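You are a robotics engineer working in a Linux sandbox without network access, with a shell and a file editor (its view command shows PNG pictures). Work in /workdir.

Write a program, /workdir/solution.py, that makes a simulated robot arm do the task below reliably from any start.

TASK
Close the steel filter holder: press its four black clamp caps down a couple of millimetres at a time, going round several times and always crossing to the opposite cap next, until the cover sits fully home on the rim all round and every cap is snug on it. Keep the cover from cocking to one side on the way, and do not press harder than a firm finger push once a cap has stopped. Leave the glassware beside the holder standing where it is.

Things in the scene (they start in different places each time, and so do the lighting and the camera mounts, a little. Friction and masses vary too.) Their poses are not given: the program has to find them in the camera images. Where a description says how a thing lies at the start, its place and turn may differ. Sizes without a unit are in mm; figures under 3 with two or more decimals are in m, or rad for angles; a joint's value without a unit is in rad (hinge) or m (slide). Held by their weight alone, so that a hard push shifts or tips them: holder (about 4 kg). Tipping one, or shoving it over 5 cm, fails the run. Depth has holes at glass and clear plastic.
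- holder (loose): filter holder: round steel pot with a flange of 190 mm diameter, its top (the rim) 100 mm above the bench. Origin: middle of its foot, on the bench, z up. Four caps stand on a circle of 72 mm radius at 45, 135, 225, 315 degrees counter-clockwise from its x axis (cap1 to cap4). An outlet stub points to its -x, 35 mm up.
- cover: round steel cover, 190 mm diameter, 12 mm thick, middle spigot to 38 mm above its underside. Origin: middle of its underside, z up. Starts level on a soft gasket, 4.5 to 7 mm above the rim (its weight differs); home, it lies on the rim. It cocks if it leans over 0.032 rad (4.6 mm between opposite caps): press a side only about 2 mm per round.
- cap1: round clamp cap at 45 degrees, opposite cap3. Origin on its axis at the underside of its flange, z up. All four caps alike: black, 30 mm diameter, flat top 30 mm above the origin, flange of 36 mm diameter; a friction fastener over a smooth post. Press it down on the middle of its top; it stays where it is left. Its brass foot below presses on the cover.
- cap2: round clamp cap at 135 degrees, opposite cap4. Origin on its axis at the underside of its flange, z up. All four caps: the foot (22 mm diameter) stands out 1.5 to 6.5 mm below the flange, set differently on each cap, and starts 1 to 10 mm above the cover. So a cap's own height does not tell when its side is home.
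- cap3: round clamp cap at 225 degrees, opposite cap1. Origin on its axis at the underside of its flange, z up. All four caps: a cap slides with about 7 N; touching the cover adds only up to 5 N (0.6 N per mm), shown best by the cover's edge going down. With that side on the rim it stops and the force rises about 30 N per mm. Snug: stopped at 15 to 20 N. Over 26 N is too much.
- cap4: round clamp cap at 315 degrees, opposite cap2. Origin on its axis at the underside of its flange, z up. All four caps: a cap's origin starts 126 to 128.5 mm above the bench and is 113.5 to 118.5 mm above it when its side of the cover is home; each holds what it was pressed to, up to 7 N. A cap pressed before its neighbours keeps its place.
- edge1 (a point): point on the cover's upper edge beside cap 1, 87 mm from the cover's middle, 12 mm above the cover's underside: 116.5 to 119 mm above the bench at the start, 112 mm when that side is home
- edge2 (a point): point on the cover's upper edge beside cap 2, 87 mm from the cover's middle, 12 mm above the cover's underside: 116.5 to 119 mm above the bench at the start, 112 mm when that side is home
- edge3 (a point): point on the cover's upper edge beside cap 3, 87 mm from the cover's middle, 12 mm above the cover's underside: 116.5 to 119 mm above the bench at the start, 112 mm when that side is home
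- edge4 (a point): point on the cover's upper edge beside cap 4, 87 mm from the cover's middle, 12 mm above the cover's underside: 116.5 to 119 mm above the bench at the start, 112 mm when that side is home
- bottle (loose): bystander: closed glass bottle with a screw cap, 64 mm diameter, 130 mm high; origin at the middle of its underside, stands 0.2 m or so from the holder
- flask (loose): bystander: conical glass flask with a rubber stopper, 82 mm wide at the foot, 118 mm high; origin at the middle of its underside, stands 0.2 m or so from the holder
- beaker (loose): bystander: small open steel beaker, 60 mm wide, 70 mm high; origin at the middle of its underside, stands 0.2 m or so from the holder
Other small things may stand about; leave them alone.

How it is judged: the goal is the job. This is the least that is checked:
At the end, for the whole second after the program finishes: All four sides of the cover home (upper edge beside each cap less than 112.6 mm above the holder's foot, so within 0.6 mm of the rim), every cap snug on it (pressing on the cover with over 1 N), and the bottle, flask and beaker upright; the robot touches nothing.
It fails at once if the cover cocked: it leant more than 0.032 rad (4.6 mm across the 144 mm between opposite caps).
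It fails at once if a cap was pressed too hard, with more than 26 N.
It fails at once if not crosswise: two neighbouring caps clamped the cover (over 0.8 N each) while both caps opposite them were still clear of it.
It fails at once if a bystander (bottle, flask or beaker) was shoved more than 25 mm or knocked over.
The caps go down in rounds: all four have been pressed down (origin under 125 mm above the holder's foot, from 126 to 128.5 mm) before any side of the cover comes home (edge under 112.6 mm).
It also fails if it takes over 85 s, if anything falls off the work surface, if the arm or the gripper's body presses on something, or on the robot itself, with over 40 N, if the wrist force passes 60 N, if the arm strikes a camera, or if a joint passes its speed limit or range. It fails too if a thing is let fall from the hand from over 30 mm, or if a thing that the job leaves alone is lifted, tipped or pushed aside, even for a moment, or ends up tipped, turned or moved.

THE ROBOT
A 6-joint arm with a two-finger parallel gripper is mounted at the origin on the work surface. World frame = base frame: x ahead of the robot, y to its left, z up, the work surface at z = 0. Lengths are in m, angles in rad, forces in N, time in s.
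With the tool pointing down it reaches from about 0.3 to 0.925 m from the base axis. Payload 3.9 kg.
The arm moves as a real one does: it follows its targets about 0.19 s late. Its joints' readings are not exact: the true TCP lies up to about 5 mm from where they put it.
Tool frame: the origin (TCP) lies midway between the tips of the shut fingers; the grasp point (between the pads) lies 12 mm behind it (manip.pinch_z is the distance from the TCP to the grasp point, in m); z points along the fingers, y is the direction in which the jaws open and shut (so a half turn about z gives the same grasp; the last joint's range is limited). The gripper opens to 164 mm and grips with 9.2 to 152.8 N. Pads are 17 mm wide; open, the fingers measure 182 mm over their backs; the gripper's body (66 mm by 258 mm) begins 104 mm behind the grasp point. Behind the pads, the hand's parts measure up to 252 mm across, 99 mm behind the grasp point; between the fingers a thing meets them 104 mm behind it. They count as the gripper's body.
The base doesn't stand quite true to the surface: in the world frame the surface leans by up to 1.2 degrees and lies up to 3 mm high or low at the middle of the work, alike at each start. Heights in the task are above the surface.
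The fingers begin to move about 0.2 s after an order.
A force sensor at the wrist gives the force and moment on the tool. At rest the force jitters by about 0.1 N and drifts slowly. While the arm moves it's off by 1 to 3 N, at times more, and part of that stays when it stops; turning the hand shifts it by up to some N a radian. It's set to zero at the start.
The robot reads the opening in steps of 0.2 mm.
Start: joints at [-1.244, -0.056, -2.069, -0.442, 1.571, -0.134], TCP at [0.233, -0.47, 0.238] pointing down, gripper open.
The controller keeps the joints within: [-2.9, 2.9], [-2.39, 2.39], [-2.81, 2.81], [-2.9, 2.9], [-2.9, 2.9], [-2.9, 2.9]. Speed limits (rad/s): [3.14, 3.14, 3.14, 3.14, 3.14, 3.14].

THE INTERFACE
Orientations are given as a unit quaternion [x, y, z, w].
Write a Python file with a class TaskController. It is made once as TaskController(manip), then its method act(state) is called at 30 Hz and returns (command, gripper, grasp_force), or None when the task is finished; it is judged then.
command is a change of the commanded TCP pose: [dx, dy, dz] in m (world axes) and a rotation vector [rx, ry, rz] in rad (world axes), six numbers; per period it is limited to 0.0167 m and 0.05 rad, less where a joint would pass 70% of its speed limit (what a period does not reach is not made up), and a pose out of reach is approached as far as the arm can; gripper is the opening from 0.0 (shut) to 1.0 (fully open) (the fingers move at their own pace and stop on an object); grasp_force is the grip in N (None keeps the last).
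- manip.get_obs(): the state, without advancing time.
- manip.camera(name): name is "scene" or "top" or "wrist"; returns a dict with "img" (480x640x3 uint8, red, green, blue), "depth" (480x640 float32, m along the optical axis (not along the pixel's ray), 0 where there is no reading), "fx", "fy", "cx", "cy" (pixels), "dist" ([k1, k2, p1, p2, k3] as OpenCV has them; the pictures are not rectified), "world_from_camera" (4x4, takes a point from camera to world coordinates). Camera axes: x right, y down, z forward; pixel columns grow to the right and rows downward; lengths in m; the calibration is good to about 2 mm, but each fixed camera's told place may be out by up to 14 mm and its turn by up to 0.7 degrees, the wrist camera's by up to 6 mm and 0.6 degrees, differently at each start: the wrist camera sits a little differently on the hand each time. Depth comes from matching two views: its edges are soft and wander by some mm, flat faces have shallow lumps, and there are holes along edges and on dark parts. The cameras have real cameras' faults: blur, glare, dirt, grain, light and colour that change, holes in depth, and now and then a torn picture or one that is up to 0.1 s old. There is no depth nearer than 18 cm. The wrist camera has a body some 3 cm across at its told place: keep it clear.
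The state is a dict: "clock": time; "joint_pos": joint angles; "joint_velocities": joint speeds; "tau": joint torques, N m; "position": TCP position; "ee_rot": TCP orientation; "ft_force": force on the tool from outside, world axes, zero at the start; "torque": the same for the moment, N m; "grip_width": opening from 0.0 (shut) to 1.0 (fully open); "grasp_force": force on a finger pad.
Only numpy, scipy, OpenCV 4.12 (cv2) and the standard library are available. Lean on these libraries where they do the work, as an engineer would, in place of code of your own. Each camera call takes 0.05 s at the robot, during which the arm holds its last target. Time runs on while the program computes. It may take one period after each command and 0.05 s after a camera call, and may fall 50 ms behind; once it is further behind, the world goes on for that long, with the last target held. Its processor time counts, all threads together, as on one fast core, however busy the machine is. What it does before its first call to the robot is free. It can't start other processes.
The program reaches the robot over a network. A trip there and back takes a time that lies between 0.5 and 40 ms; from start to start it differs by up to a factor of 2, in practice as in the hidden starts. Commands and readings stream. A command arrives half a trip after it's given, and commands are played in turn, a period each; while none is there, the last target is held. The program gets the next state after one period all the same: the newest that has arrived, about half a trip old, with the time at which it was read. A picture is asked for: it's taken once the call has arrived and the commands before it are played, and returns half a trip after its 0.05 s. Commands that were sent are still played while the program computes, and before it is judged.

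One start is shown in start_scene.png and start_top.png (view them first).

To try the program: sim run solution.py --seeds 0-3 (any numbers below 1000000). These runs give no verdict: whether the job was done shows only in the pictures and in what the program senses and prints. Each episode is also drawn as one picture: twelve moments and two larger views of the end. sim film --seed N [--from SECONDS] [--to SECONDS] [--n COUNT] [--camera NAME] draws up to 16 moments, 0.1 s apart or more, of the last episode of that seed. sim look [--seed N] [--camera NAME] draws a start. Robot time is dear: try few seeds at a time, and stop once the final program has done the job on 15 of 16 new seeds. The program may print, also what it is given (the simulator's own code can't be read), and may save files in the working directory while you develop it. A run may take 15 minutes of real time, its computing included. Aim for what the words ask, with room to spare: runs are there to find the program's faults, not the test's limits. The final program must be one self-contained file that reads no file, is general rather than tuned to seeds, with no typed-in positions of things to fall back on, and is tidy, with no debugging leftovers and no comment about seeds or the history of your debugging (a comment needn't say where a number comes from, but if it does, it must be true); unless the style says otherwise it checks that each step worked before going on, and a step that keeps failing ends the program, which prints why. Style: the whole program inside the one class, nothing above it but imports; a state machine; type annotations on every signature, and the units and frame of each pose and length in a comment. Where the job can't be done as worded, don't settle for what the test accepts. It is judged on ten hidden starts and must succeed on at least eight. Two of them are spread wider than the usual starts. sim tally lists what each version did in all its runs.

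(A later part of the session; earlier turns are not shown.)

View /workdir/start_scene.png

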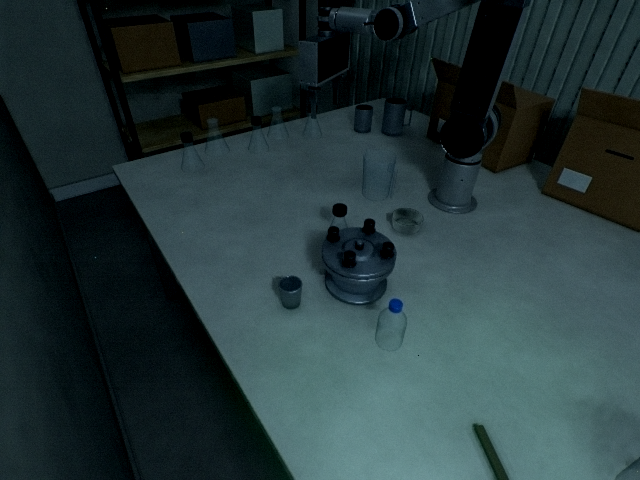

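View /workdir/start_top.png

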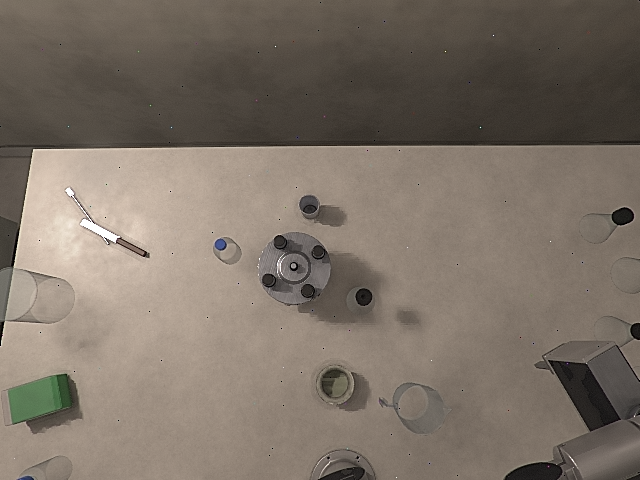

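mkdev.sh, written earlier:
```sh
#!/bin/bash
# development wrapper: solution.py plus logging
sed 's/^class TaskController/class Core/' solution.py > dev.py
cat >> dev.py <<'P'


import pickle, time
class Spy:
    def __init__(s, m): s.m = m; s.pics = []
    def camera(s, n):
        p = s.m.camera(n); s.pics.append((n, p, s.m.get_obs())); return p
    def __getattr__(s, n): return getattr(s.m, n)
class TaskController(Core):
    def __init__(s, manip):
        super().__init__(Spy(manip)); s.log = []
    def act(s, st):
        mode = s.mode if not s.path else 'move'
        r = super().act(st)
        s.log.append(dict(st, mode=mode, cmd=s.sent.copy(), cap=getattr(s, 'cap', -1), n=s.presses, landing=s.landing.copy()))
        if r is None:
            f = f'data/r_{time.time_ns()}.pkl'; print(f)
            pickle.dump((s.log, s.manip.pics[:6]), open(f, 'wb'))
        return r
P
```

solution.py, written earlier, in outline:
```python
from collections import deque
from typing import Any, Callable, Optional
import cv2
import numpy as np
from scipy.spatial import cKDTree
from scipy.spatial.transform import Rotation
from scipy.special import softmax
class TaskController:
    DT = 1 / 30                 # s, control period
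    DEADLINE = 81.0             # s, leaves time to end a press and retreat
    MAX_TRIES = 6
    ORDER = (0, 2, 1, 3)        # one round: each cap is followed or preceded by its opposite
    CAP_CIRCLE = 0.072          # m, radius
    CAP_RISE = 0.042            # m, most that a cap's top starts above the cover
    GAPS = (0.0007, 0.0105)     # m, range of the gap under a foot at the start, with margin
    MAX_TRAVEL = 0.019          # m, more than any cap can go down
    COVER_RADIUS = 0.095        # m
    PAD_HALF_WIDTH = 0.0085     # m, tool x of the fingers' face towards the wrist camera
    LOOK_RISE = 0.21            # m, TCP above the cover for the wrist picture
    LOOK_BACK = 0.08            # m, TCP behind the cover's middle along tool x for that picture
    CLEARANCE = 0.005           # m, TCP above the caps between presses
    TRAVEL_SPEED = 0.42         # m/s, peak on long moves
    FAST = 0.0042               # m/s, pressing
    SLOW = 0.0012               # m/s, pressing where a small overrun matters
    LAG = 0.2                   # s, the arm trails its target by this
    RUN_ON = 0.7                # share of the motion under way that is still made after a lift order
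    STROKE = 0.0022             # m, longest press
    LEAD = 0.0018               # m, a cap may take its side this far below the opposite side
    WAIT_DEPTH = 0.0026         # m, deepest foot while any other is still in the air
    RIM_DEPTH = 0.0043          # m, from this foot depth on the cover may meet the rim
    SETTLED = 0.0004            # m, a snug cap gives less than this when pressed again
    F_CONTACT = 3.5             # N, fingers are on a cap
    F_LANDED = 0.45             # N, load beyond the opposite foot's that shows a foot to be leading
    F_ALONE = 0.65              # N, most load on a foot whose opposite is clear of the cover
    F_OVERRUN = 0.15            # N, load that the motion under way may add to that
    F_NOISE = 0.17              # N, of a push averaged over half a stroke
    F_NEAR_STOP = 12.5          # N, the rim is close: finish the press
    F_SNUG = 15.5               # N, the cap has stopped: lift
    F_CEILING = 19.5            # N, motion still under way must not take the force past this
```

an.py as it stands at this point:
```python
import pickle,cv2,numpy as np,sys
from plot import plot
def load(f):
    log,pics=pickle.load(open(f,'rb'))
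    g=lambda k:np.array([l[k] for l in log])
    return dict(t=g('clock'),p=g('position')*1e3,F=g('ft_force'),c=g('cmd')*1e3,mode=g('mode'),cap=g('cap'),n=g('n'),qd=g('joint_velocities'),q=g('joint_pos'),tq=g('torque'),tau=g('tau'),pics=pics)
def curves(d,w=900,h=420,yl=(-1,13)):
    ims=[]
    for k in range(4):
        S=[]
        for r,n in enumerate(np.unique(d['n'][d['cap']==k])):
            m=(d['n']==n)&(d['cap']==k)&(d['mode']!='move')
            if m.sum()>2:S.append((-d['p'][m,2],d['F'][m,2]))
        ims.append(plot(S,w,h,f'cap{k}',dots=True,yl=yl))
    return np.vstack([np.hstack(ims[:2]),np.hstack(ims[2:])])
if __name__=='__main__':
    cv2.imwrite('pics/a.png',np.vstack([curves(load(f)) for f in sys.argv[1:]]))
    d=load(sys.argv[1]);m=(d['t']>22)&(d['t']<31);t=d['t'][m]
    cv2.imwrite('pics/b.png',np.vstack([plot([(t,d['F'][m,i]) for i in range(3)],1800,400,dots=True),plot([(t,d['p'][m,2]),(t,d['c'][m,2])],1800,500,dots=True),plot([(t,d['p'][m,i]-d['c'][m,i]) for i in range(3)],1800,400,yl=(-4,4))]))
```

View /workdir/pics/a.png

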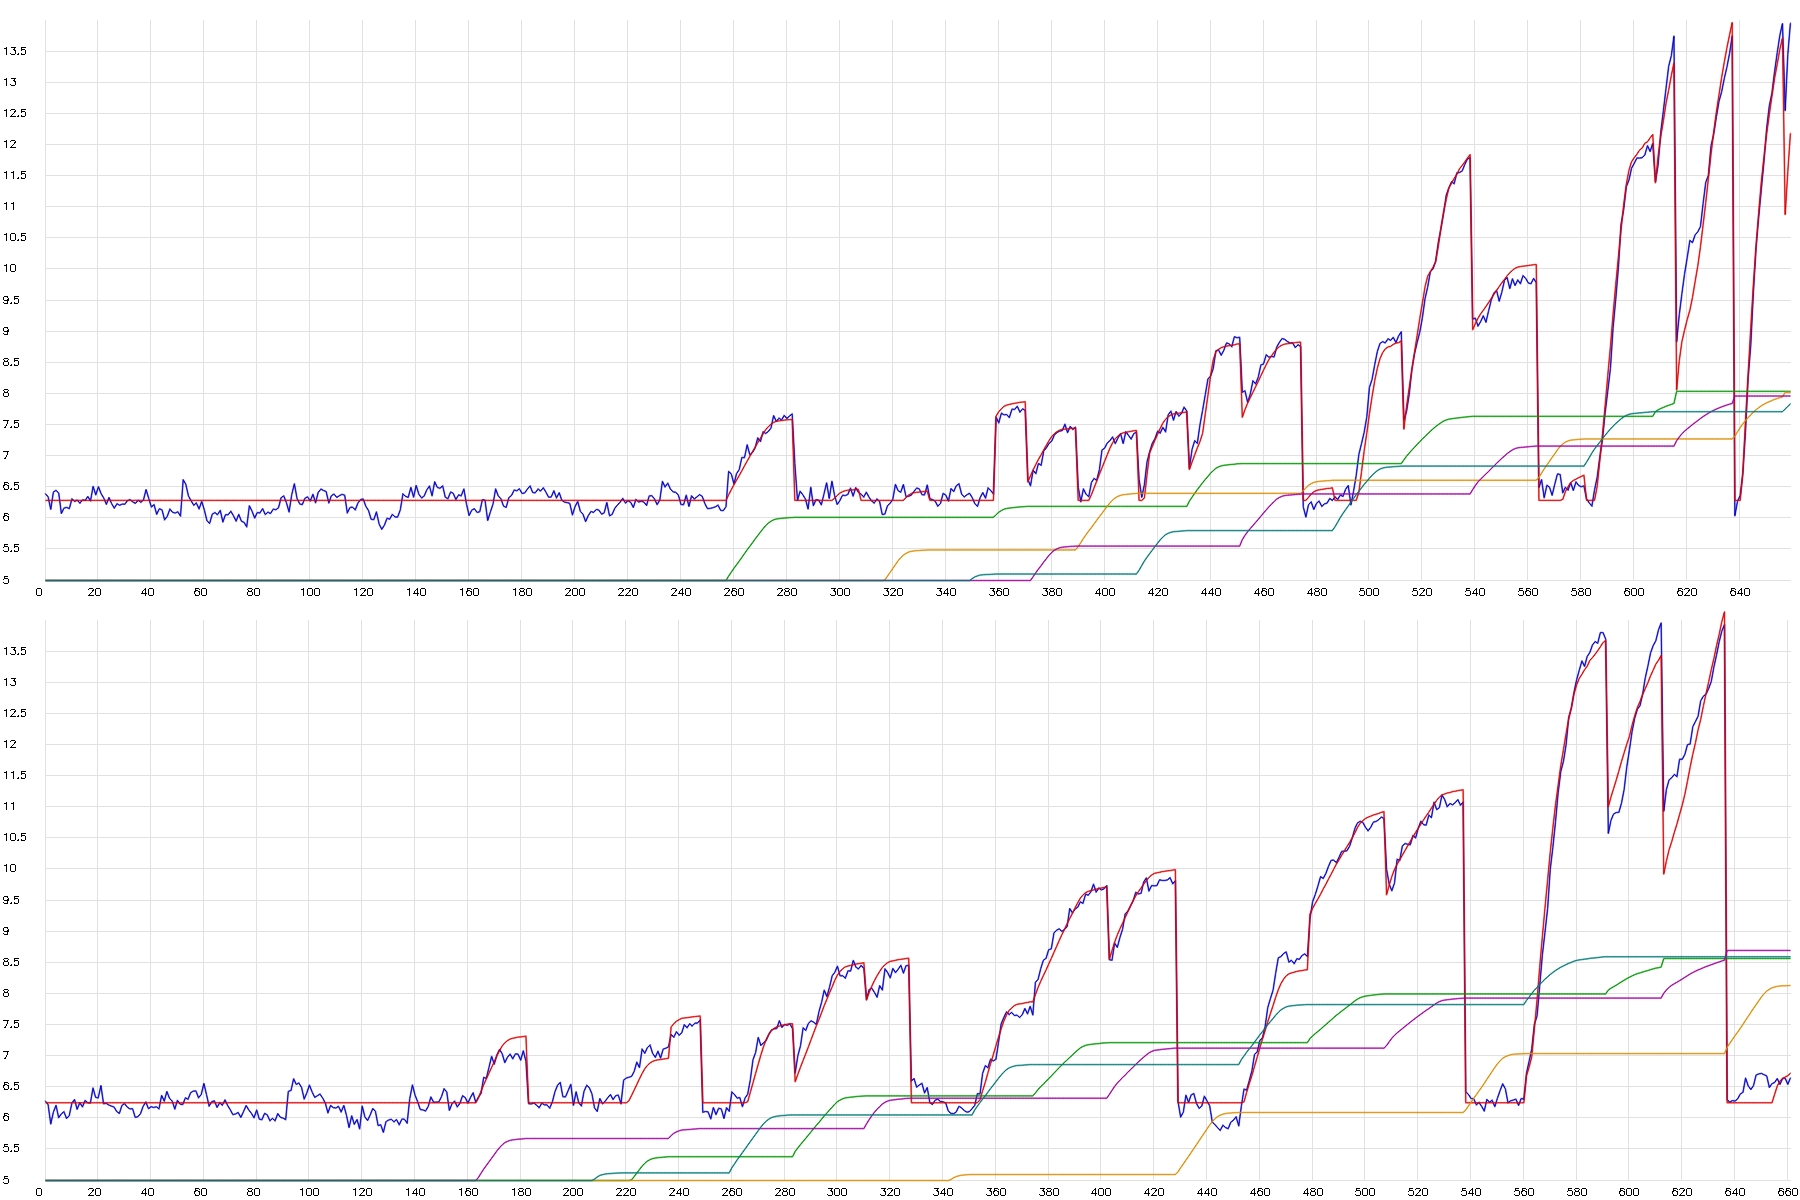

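```bash
cd /workdir; sed -i "s/c=g('cmd')\*1e3/c=np.array([np.atleast_2d(np.array(l['cmd']))[-1] for l in log])*1e3,log=log/" an.py; sed -i 's/cmd=s.sent.copy()/cmd=s.sent[-1].copy()/; s/mode = s.mode if not s.path else .move./mode = s.mode/' mkdev.sh
sed -i "s/(d\['mode'\]!='move')/np.isin(d['mode'],['press','dwell'])/" fit.py
cat > tm.py <<'E'
import sys,numpy as np
from an import load
np.set_printoptions(precision=2,suppress=True,linewidth=170)
d=load(sys.argv[1]);last=0
for n in np.unique(d['n']):
    m=d['n']==n;i=np.where(m&(d['mode']=='press'))[0]
    if not len(i):continue
    l=d['log'][i[0]]
    print(n,d['cap'][i[0]],f"{d['t'][m][-1]:.1f} dur {d['t'][m][-1]-last:.2f}",'seek',(m&(d['mode']=='seek')).sum(),'press',len(i),'plan',np.array(l['plan'])*[1e3,1e3,1],'depth',l['depth']*1e3,'F',d['F'][m,2].max().round(1),'p-c',d['p'][i[0]]-d['c'][i[0]]);last=d['t'][m][-1]
E
python3 tm.py data/r_1799224413498576404.pkl; python3 audit.py data/r_17992244*; python3 - <<'E'
from an import *
from solution import TaskController as T
np.set_printoptions(precision=2,suppress=True,linewidth=170)
d=load('data/r_1799224304528562685.pkl')
for i in range(0,len(d['t']),6):print(round(d['t'][i],2),d['mode'][i],d['p'][i],d['c'][i],d['F'][i])
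t=T(None);t.cover=t._find_cover(d['pics'][0][1]);t.state=d['pics'][1][2];t.tcp=t.state['position'];print(len(d['pics']),t._find_caps(d['pics'][1][1])*1e3,t.cover*1e3)
E
```

View /workdir/pics/a.png

View /workdir/pics/film_14_6.png

```text
0 0 7.3 dur 7.28 seek 61 press 18 plan [2.2 2.2 inf] depth [-6.17 -5.6  -5.56 -5.06] F 7.0 p-c [ 0.35 -0.38  1.78]
1 2 9.6 dur 2.27 seek 30 press 15 plan [2.2 2.2 inf] depth [-3.67 -5.31 -5.37 -5.79] F 6.5 p-c [ 0.43 -0.38  1.88]
2 1 11.9 dur 2.37 seek 35 press 16 plan [2.2 2.2 inf] depth [-3.53 -5.67 -3.47 -5.39] F 6.5 p-c [ 0.48 -0.3   1.86]
3 3 14.2 dur 2.30 seek 30 press 16 plan [2.2 2.2 inf] depth [-3.52 -4.34 -3.86 -5.53] F 6.6 p-c [ 0.62 -0.4   2.03]
4 0 17.0 dur 2.77 seek 32 press 31 plan [2.2  0.   6.58] depth [-3.39 -4.12 -3.97 -4.04] F 6.5 p-c [ 0.79 -0.36  1.58]
5 2 19.3 dur 2.33 seek 23 press 24 plan [2.2  0.8  6.56] depth [-2.88 -3.54 -3.57 -4.06] F 6.8 p-c [ 0.55 -0.42  2.24]
6 1 21.9 dur 2.60 seek 24 press 34 plan [2.2  0.6  6.55] depth [-2.7  -3.8  -2.83 -4.12] F 6.7 p-c [ 1.02 -0.25  2.27]
7 3 24.1 dur 2.17 seek 24 press 18 plan [2.2  0.8  6.58] depth [-2.8  -2.28 -2.71 -4.07] F 6.2 p-c [ 0.99 -0.35  2.42]
8 0 25.7 dur 1.63 seek 25 press 4 plan [2.2  0.6  6.52] depth [-2.71 -2.51 -2.65 -3.03] F 7.0 p-c [ 0.97 -0.37  2.31]
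9 2 27.5 dur 1.77 seek 23 press 7 plan [2.2  0.8  6.54] depth [ 0.14 -2.56 -3.23 -2.8 ] F 6.9 p-c [ 0.55 -0.42  2.24]
10 1 29.8 dur 2.30 seek 25 press 24 plan [2.2  0.6  6.58] depth [-1.04 -2.97  0.7  -3.12] F 6.5 p-c [ 1.05 -0.24  2.27]
11 3 32.1 dur 2.30 seek 25 press 21 plan [2.2  1.   6.56] depth [-1.32 -1.53  0.77 -3.38] F 6.7 p-c [ 1.01 -0.35  2.49]
12 0 34.2 dur 2.17 seek 25 press 20 plan [2.2  0.4  6.57] depth [-1.07 -1.55  0.76 -1.83] F 6.9 p-c [ 0.92 -0.39  2.02]
13 2 35.9 dur 1.67 seek 25 press 2 plan [1.86 0.   6.62] depth [-0.93 -1.4   0.74 -1.87] F 7.1 p-c [ 0.5  -0.45  1.47]
14 1 38.0 dur 2.13 seek 26 press 18 plan [2.2  0.4  6.61] depth [-0.87 -1.53  0.95 -1.9 ] F 6.8 p-c [ 1.03 -0.26  2.12]
15 3 39.8 dur 1.73 seek 24 press 5 plan [2.2  0.8  6.66] depth [-1.49  0.14  0.89 -1.77] F 7.2 p-c [ 0.99 -0.35  2.41]
16 0 41.8 dur 1.97 seek 25 press 14 plan [2.2  1.8  6.69] depth [-1.33 -0.07  0.87  0.74] F 7.7 p-c [ 0.99 -0.38  2.52]
17 2 43.9 dur 2.10 seek 23 press 17 plan [2.2  2.   7.79] depth [1.77 0.02 0.86 0.73] F 8.4 p-c [ 0.57 -0.45  2.25]
18 1 46.0 dur 2.10 seek 25 press 18 plan [2.2  1.4  6.67] depth [ 1.8  -0.06  2.68  0.59] F 7.2 p-c [ 1.04 -0.26  2.42]
19 3 47.9 dur 1.97 seek 24 press 12 plan [2.2  1.6  6.65] depth [1.85 2.71 2.7  0.51] F 7.6 p-c [ 0.99 -0.35  2.42]
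20 0 50.0 dur 2.10 seek 25 press 18 plan [2.2  2.   7.12] depth [1.98 2.86 2.74 2.06] F 9.3 p-c [ 1.   -0.39  2.53]
21 2 52.2 dur 2.17 seek 23 press 19 plan [2.2  2.2  9.46] depth [3.72 2.87 2.75 2.07] F 10.4 p-c [ 0.59 -0.46  2.27]
22 1 54.1 dur 1.93 seek 25 press 13 plan [2.2  1.2  6.59] depth [3.72 2.87 4.72 2.06] F 6.9 p-c [ 1.04 -0.27  2.42]
23 3 56.2 dur 2.07 seek 24 press 15 plan [2.2  2.2  6.63] depth [3.73 4.15 4.75 2.07] F 7.3 p-c [ 1.02 -0.34  2.48]
24 0 58.5 dur 2.27 seek 25 press 23 plan [2.2  2.2  9.34] depth [3.73 4.15 4.74 3.97] F 10.8 p-c [ 1.03 -0.39  2.56]
25 2 60.7 dur 2.27 seek 23 press 22 plan [ 2.2   2.2  11.18] depth [5.69 4.16 4.73 3.99] F 11.7 p-c [ 0.6  -0.47  2.28]
26 1 62.8 dur 2.07 seek 25 press 17 plan [2.2  1.8  6.58] depth [5.7  4.15 6.68 3.99] F 6.8 p-c [ 1.02 -0.27  2.41]
27 3 64.9 dur 2.10 seek 24 press 16 plan [2.2  2.2  6.79] depth [5.69 6.13 6.67 3.98] F 8.0 p-c [ 0.99 -0.35  2.43]
28 0 67.3 dur 2.47 seek 25 press 29 plan [ 2.2   2.2  10.21] depth [5.69 6.11 6.66 5.89] F 12.9 p-c [ 1.04 -0.38  2.57]
29 2 69.7 dur 2.37 seek 23 press 25 plan [ 2.2   2.2  12.89] depth [7.66 6.11 6.65 5.86] F 16.1 p-c [ 0.6  -0.46  2.29]
30 1 72.3 dur 2.63 seek 25 press 34 plan [2.2 2.2 inf] depth [7.66 6.11 7.7  5.86] F 16.1 p-c [ 1.02 -0.27  2.41]
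31 3 75.0 dur 2.63 seek 24 press 32 plan [2.2 2.2 inf] depth [7.66 8.28 7.7  5.86] F 16.1 p-c [ 1.   -0.35  2.44]
32 0 77.0 dur 2.00 seek 24 press 16 plan [2.2 2.2 inf] depth [7.66 8.28 7.7  7.99] F 16.7 p-c [ 0.96 -0.39  2.46]
33 2 79.4 dur 2.40 seek 25 press 24 plan [2.2 2.2 inf] depth [8.38 8.28 7.7  7.99] F 16.3 p-c [ 0.5  -0.45  1.71]
34 1 81.8 dur 2.40 seek 18 press 34 plan [2.2 2.2 inf] depth [8.38 8.28 7.93 7.99] F 16.5 p-c [ 0.52 -0.49  1.49]
data/r_1799224411059633194.pkl T=81.5 n=36 tilt=1.10mm cross=0.00N rms=0.19 |F|max=19.1 last4 [16.13 16.31 16.3  16.45] gave [0.3  0.22 0.   0.08] maxstroke 2.15
    fit fr,kz,kt,kc,kr,H,drift [ 6.36  1.83  1.37 10.01  3.94  5.56  0.32] depth@end [6.98 6.94 6.61 6.88] travel [12.82 14.24 10.58 15.93]
    strokes [1.9 2.  2.  2.  2.1 2.  2.1 2.1 2.1 0.8 2.  2.1 0.9 0.2 2.2 2.  1.  1.3 1.5 2.1 1.1 1.8 1.4 2.  1.9 1.9 1.8 1.8 1.5 0.4 1.3 1.7 0.3 0.2 0.  0.1]
data/r_1799224413498576404.pkl T=82.5 n=36 tilt=1.59mm cross=0.50N rms=0.18 |F|max=18.3 last4 [16.67 16.27  6.1  16.52] gave [0.73 0.22 0.   0.  ] maxstroke 2.16
    fit fr,kz,kt,kc,kr,H,drift [ 6.32  1.83  1.08  9.85  2.51  6.82 -0.09] depth@end [8.25 8.3  8.18 8.14] travel [13.31 14.21 11.95 13.98]
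    strokes [2.  1.9 1.9 1.9 2.  2.  2.1 2.  0.5 0.9 2.  2.1 0.8 0.1 1.1 0.6 1.6 1.9 1.7 1.4 1.8 2.  1.3 1.9 2.  1.9 2.  1.9 2.  1.1 2.2 2.1 0.7 0.2 0.  0. ]
0.0 survey [ 233.3  -469.86  238.03] [ 233.45 -469.53  238.09] [0. 0. 0.]
0.49 move [ 233.58 -469.67  238.71] [ 240.44 -453.88  241.18] [-0.69 -1.18 -0.09]
0.69 move [ 239.33 -457.01  241.29] [ 257.26 -416.23  248.59] [-0.12 -1.25 -0.24]
0.89 move [ 254.61 -423.92  247.98] [ 282.24 -360.3   259.61] [ 0.25 -1.17  0.23]
1.09 move [ 278.36 -372.4   258.43] [ 312.95 -291.56  273.15] [-0.56 -0.74 -0.75]
1.29 move [ 308.34 -307.03  271.4 ] [ 346.35 -216.78  287.89] [ 0.89 -2.32 -0.46]
1.49 move [ 340.78 -233.64  284.46] [ 379.18 -143.3   302.36] [-2.03 -1.4  -0.46]
1.69 move [ 373.25 -160.59  298.64] [408.2  -78.33 315.16] [-2.09  0.4  -0.32]
1.89 move [402.24 -94.26 312.32] [430.57 -28.26 325.03] [-0.22  1.61  0.75]
2.09 move [425.17 -41.03 322.83] [444.08   1.99 330.99] [-0.39  2.43  0.35]
2.29 move [439.96  -6.21 329.58] [447.6    9.86 332.54] [0.28 1.61 0.37]
2.49 move [446.12   7.13 332.36] [447.6    9.86 332.54] [ 0.36 -0.08  0.41]
2.69 move [447.37   9.09 332.84] [447.6    9.86 332.54] [-0.02  0.19  0.08]
2.98 move [447.69   9.36 332.79] [461.19   6.28 312.09] [-0.79 -0.1   0.39]
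3.18 move [460.49   6.9  317.47] [502.49  -4.59 249.98] [-1.32  2.03  3.48]
3.38 move [496.48  -2.19 265.17] [541.37 -14.83 191.5 ] [-0.72  0.74  0.97]
3.58 move [533.61 -12.15 206.94] [550.89 -17.34 177.18] [ 1.21 -1.72 -2.26]
3.78 seek [548.5  -16.36 181.82] [550.89 -17.34 177.04] [ 0.11 -0.42 -0.63]
3.98 seek [551.03 -17.34 178.59] [550.89 -17.34 176.2 ] [ 0.02  0.47 -0.2 ]
4.18 seek [551.14 -17.64 177.25] [550.89 -17.34 175.36] [-0.04  0.19  0.03]
4.38 seek [551.08 -17.73 176.15] [550.89 -17.34 174.52] [0.   0.3  0.07]
4.58 seek [551.05 -17.74 175.22] [550.89 -17.34 173.68] [-0.1  -0.29  0.14]
4.78 seek [551.04 -17.74 174.34] [550.89 -17.34 172.84] [-0.18 -0.14  0.22]
4.97 seek [551.03 -17.74 173.49] [550.89 -17.34 172.  ] [-0.27 -0.18  0.01]
5.18 seek [551.03 -17.74 172.65] [550.89 -17.34 171.16] [-0.17 -0.18 -0.03]
5.38 seek [551.03 -17.74 171.81] [550.89 -17.34 170.32] [-0.18  0.04  0.07]
5.58 seek [551.03 -17.74 170.97] [550.89 -17.34 169.48] [-0.17 -0.24  0.47]
5.78 seek [551.03 -17.74 170.13] [550.89 -17.34 168.64] [-0.35 -0.07  0.38]
5.98 seek [551.03 -17.75 169.29] [550.89 -17.34 167.8 ] [-0.12  0.25  0.07]
6.18 seek [551.03 -17.74 168.45] [550.89 -17.34 166.96] [-0.03  0.12  0.07]
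6.38 seek [551.03 -17.74 167.61] [550.89 -17.34 166.2 ] [-0.14  0.28  0.09]
6.58 seek [551.02 -17.74 166.85] [550.89 -17.34 165.96] [-0.31  0.03 -0.12]
6.78 seek [551.03 -17.74 166.5 ] [550.89 -17.34 165.72] [-0.09  0.1   0.01]
6.98 seek [551.03 -17.74 166.25] [550.89 -17.34 165.48] [-0.16  0.09  0.1 ]
7.18 seek [551.03 -17.75 166.01] [550.89 -17.34 165.24] [-0.28 -0.05  0.18]
7.38 seek [551.03 -17.74 165.76] [550.89 -17.34 165.  ] [-0.2   0.05  0.16]
7.58 seek [551.03 -17.74 165.53] [550.89 -17.34 164.76] [-0.18 -0.14  0.16]
7.78 seek [551.03 -17.74 165.28] [550.89 -17.34 164.52] [0.03 0.02 0.25]
7.98 seek [551.03 -17.74 165.04] [550.89 -17.34 164.28] [-0.17  0.03  0.24]
8.18 seek [551.03 -17.74 164.81] [550.89 -17.34 164.04] [-0.18 -0.01  0.31]
8.38 seek [551.03 -17.74 164.56] [550.89 -17.34 163.8 ] [-0.21  0.05  0.2 ]
8.57 seek [551.03 -17.74 164.32] [550.89 -17.34 163.56] [-0.2   0.2   0.22]
8.78 seek [551.03 -17.74 164.08] [550.89 -17.34 163.32] [-0.13  0.1   0.41]
8.98 seek [551.03 -17.74 163.84] [550.89 -17.34 163.08] [-0.13  0.2   0.2 ]
9.18 seek [551.03 -17.74 163.6 ] [550.89 -17.34 162.84] [-0.14  0.03  0.19]
9.38 seek [551.03 -17.75 163.36] [550.89 -17.34 162.6 ] [ 0.16 -0.15  0.13]
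9.57 seek [551.03 -17.74 163.12] [550.89 -17.34 162.36] [-0.06 -0.15  0.15]
9.78 move [551.03 -17.74 162.9 ] [550.89 -17.34 172.28] [ 0.03 -0.04  0.15]
9.98 move [549.91 -17.56 169.43] [550.89 -17.34 199.6 ] [-0.63  0.3  -2.38]
10.18 move [551.05 -17.75 192.89] [550.89 -17.34 202.28] [ 0.47 -0.23  1.57]
10.38 retreat [550.88 -17.72 201.08] [550.89 -17.34 202.28] [-0.47 -0.01  0.18]
2 [[ 550.99  -17.26  169.18]
 [ 450.71    0.4   168.09]
 [ 433.05  -99.88  167.67]
 [ 533.33 -117.54  168.93]] [493.49 -61.77 129.55]
```

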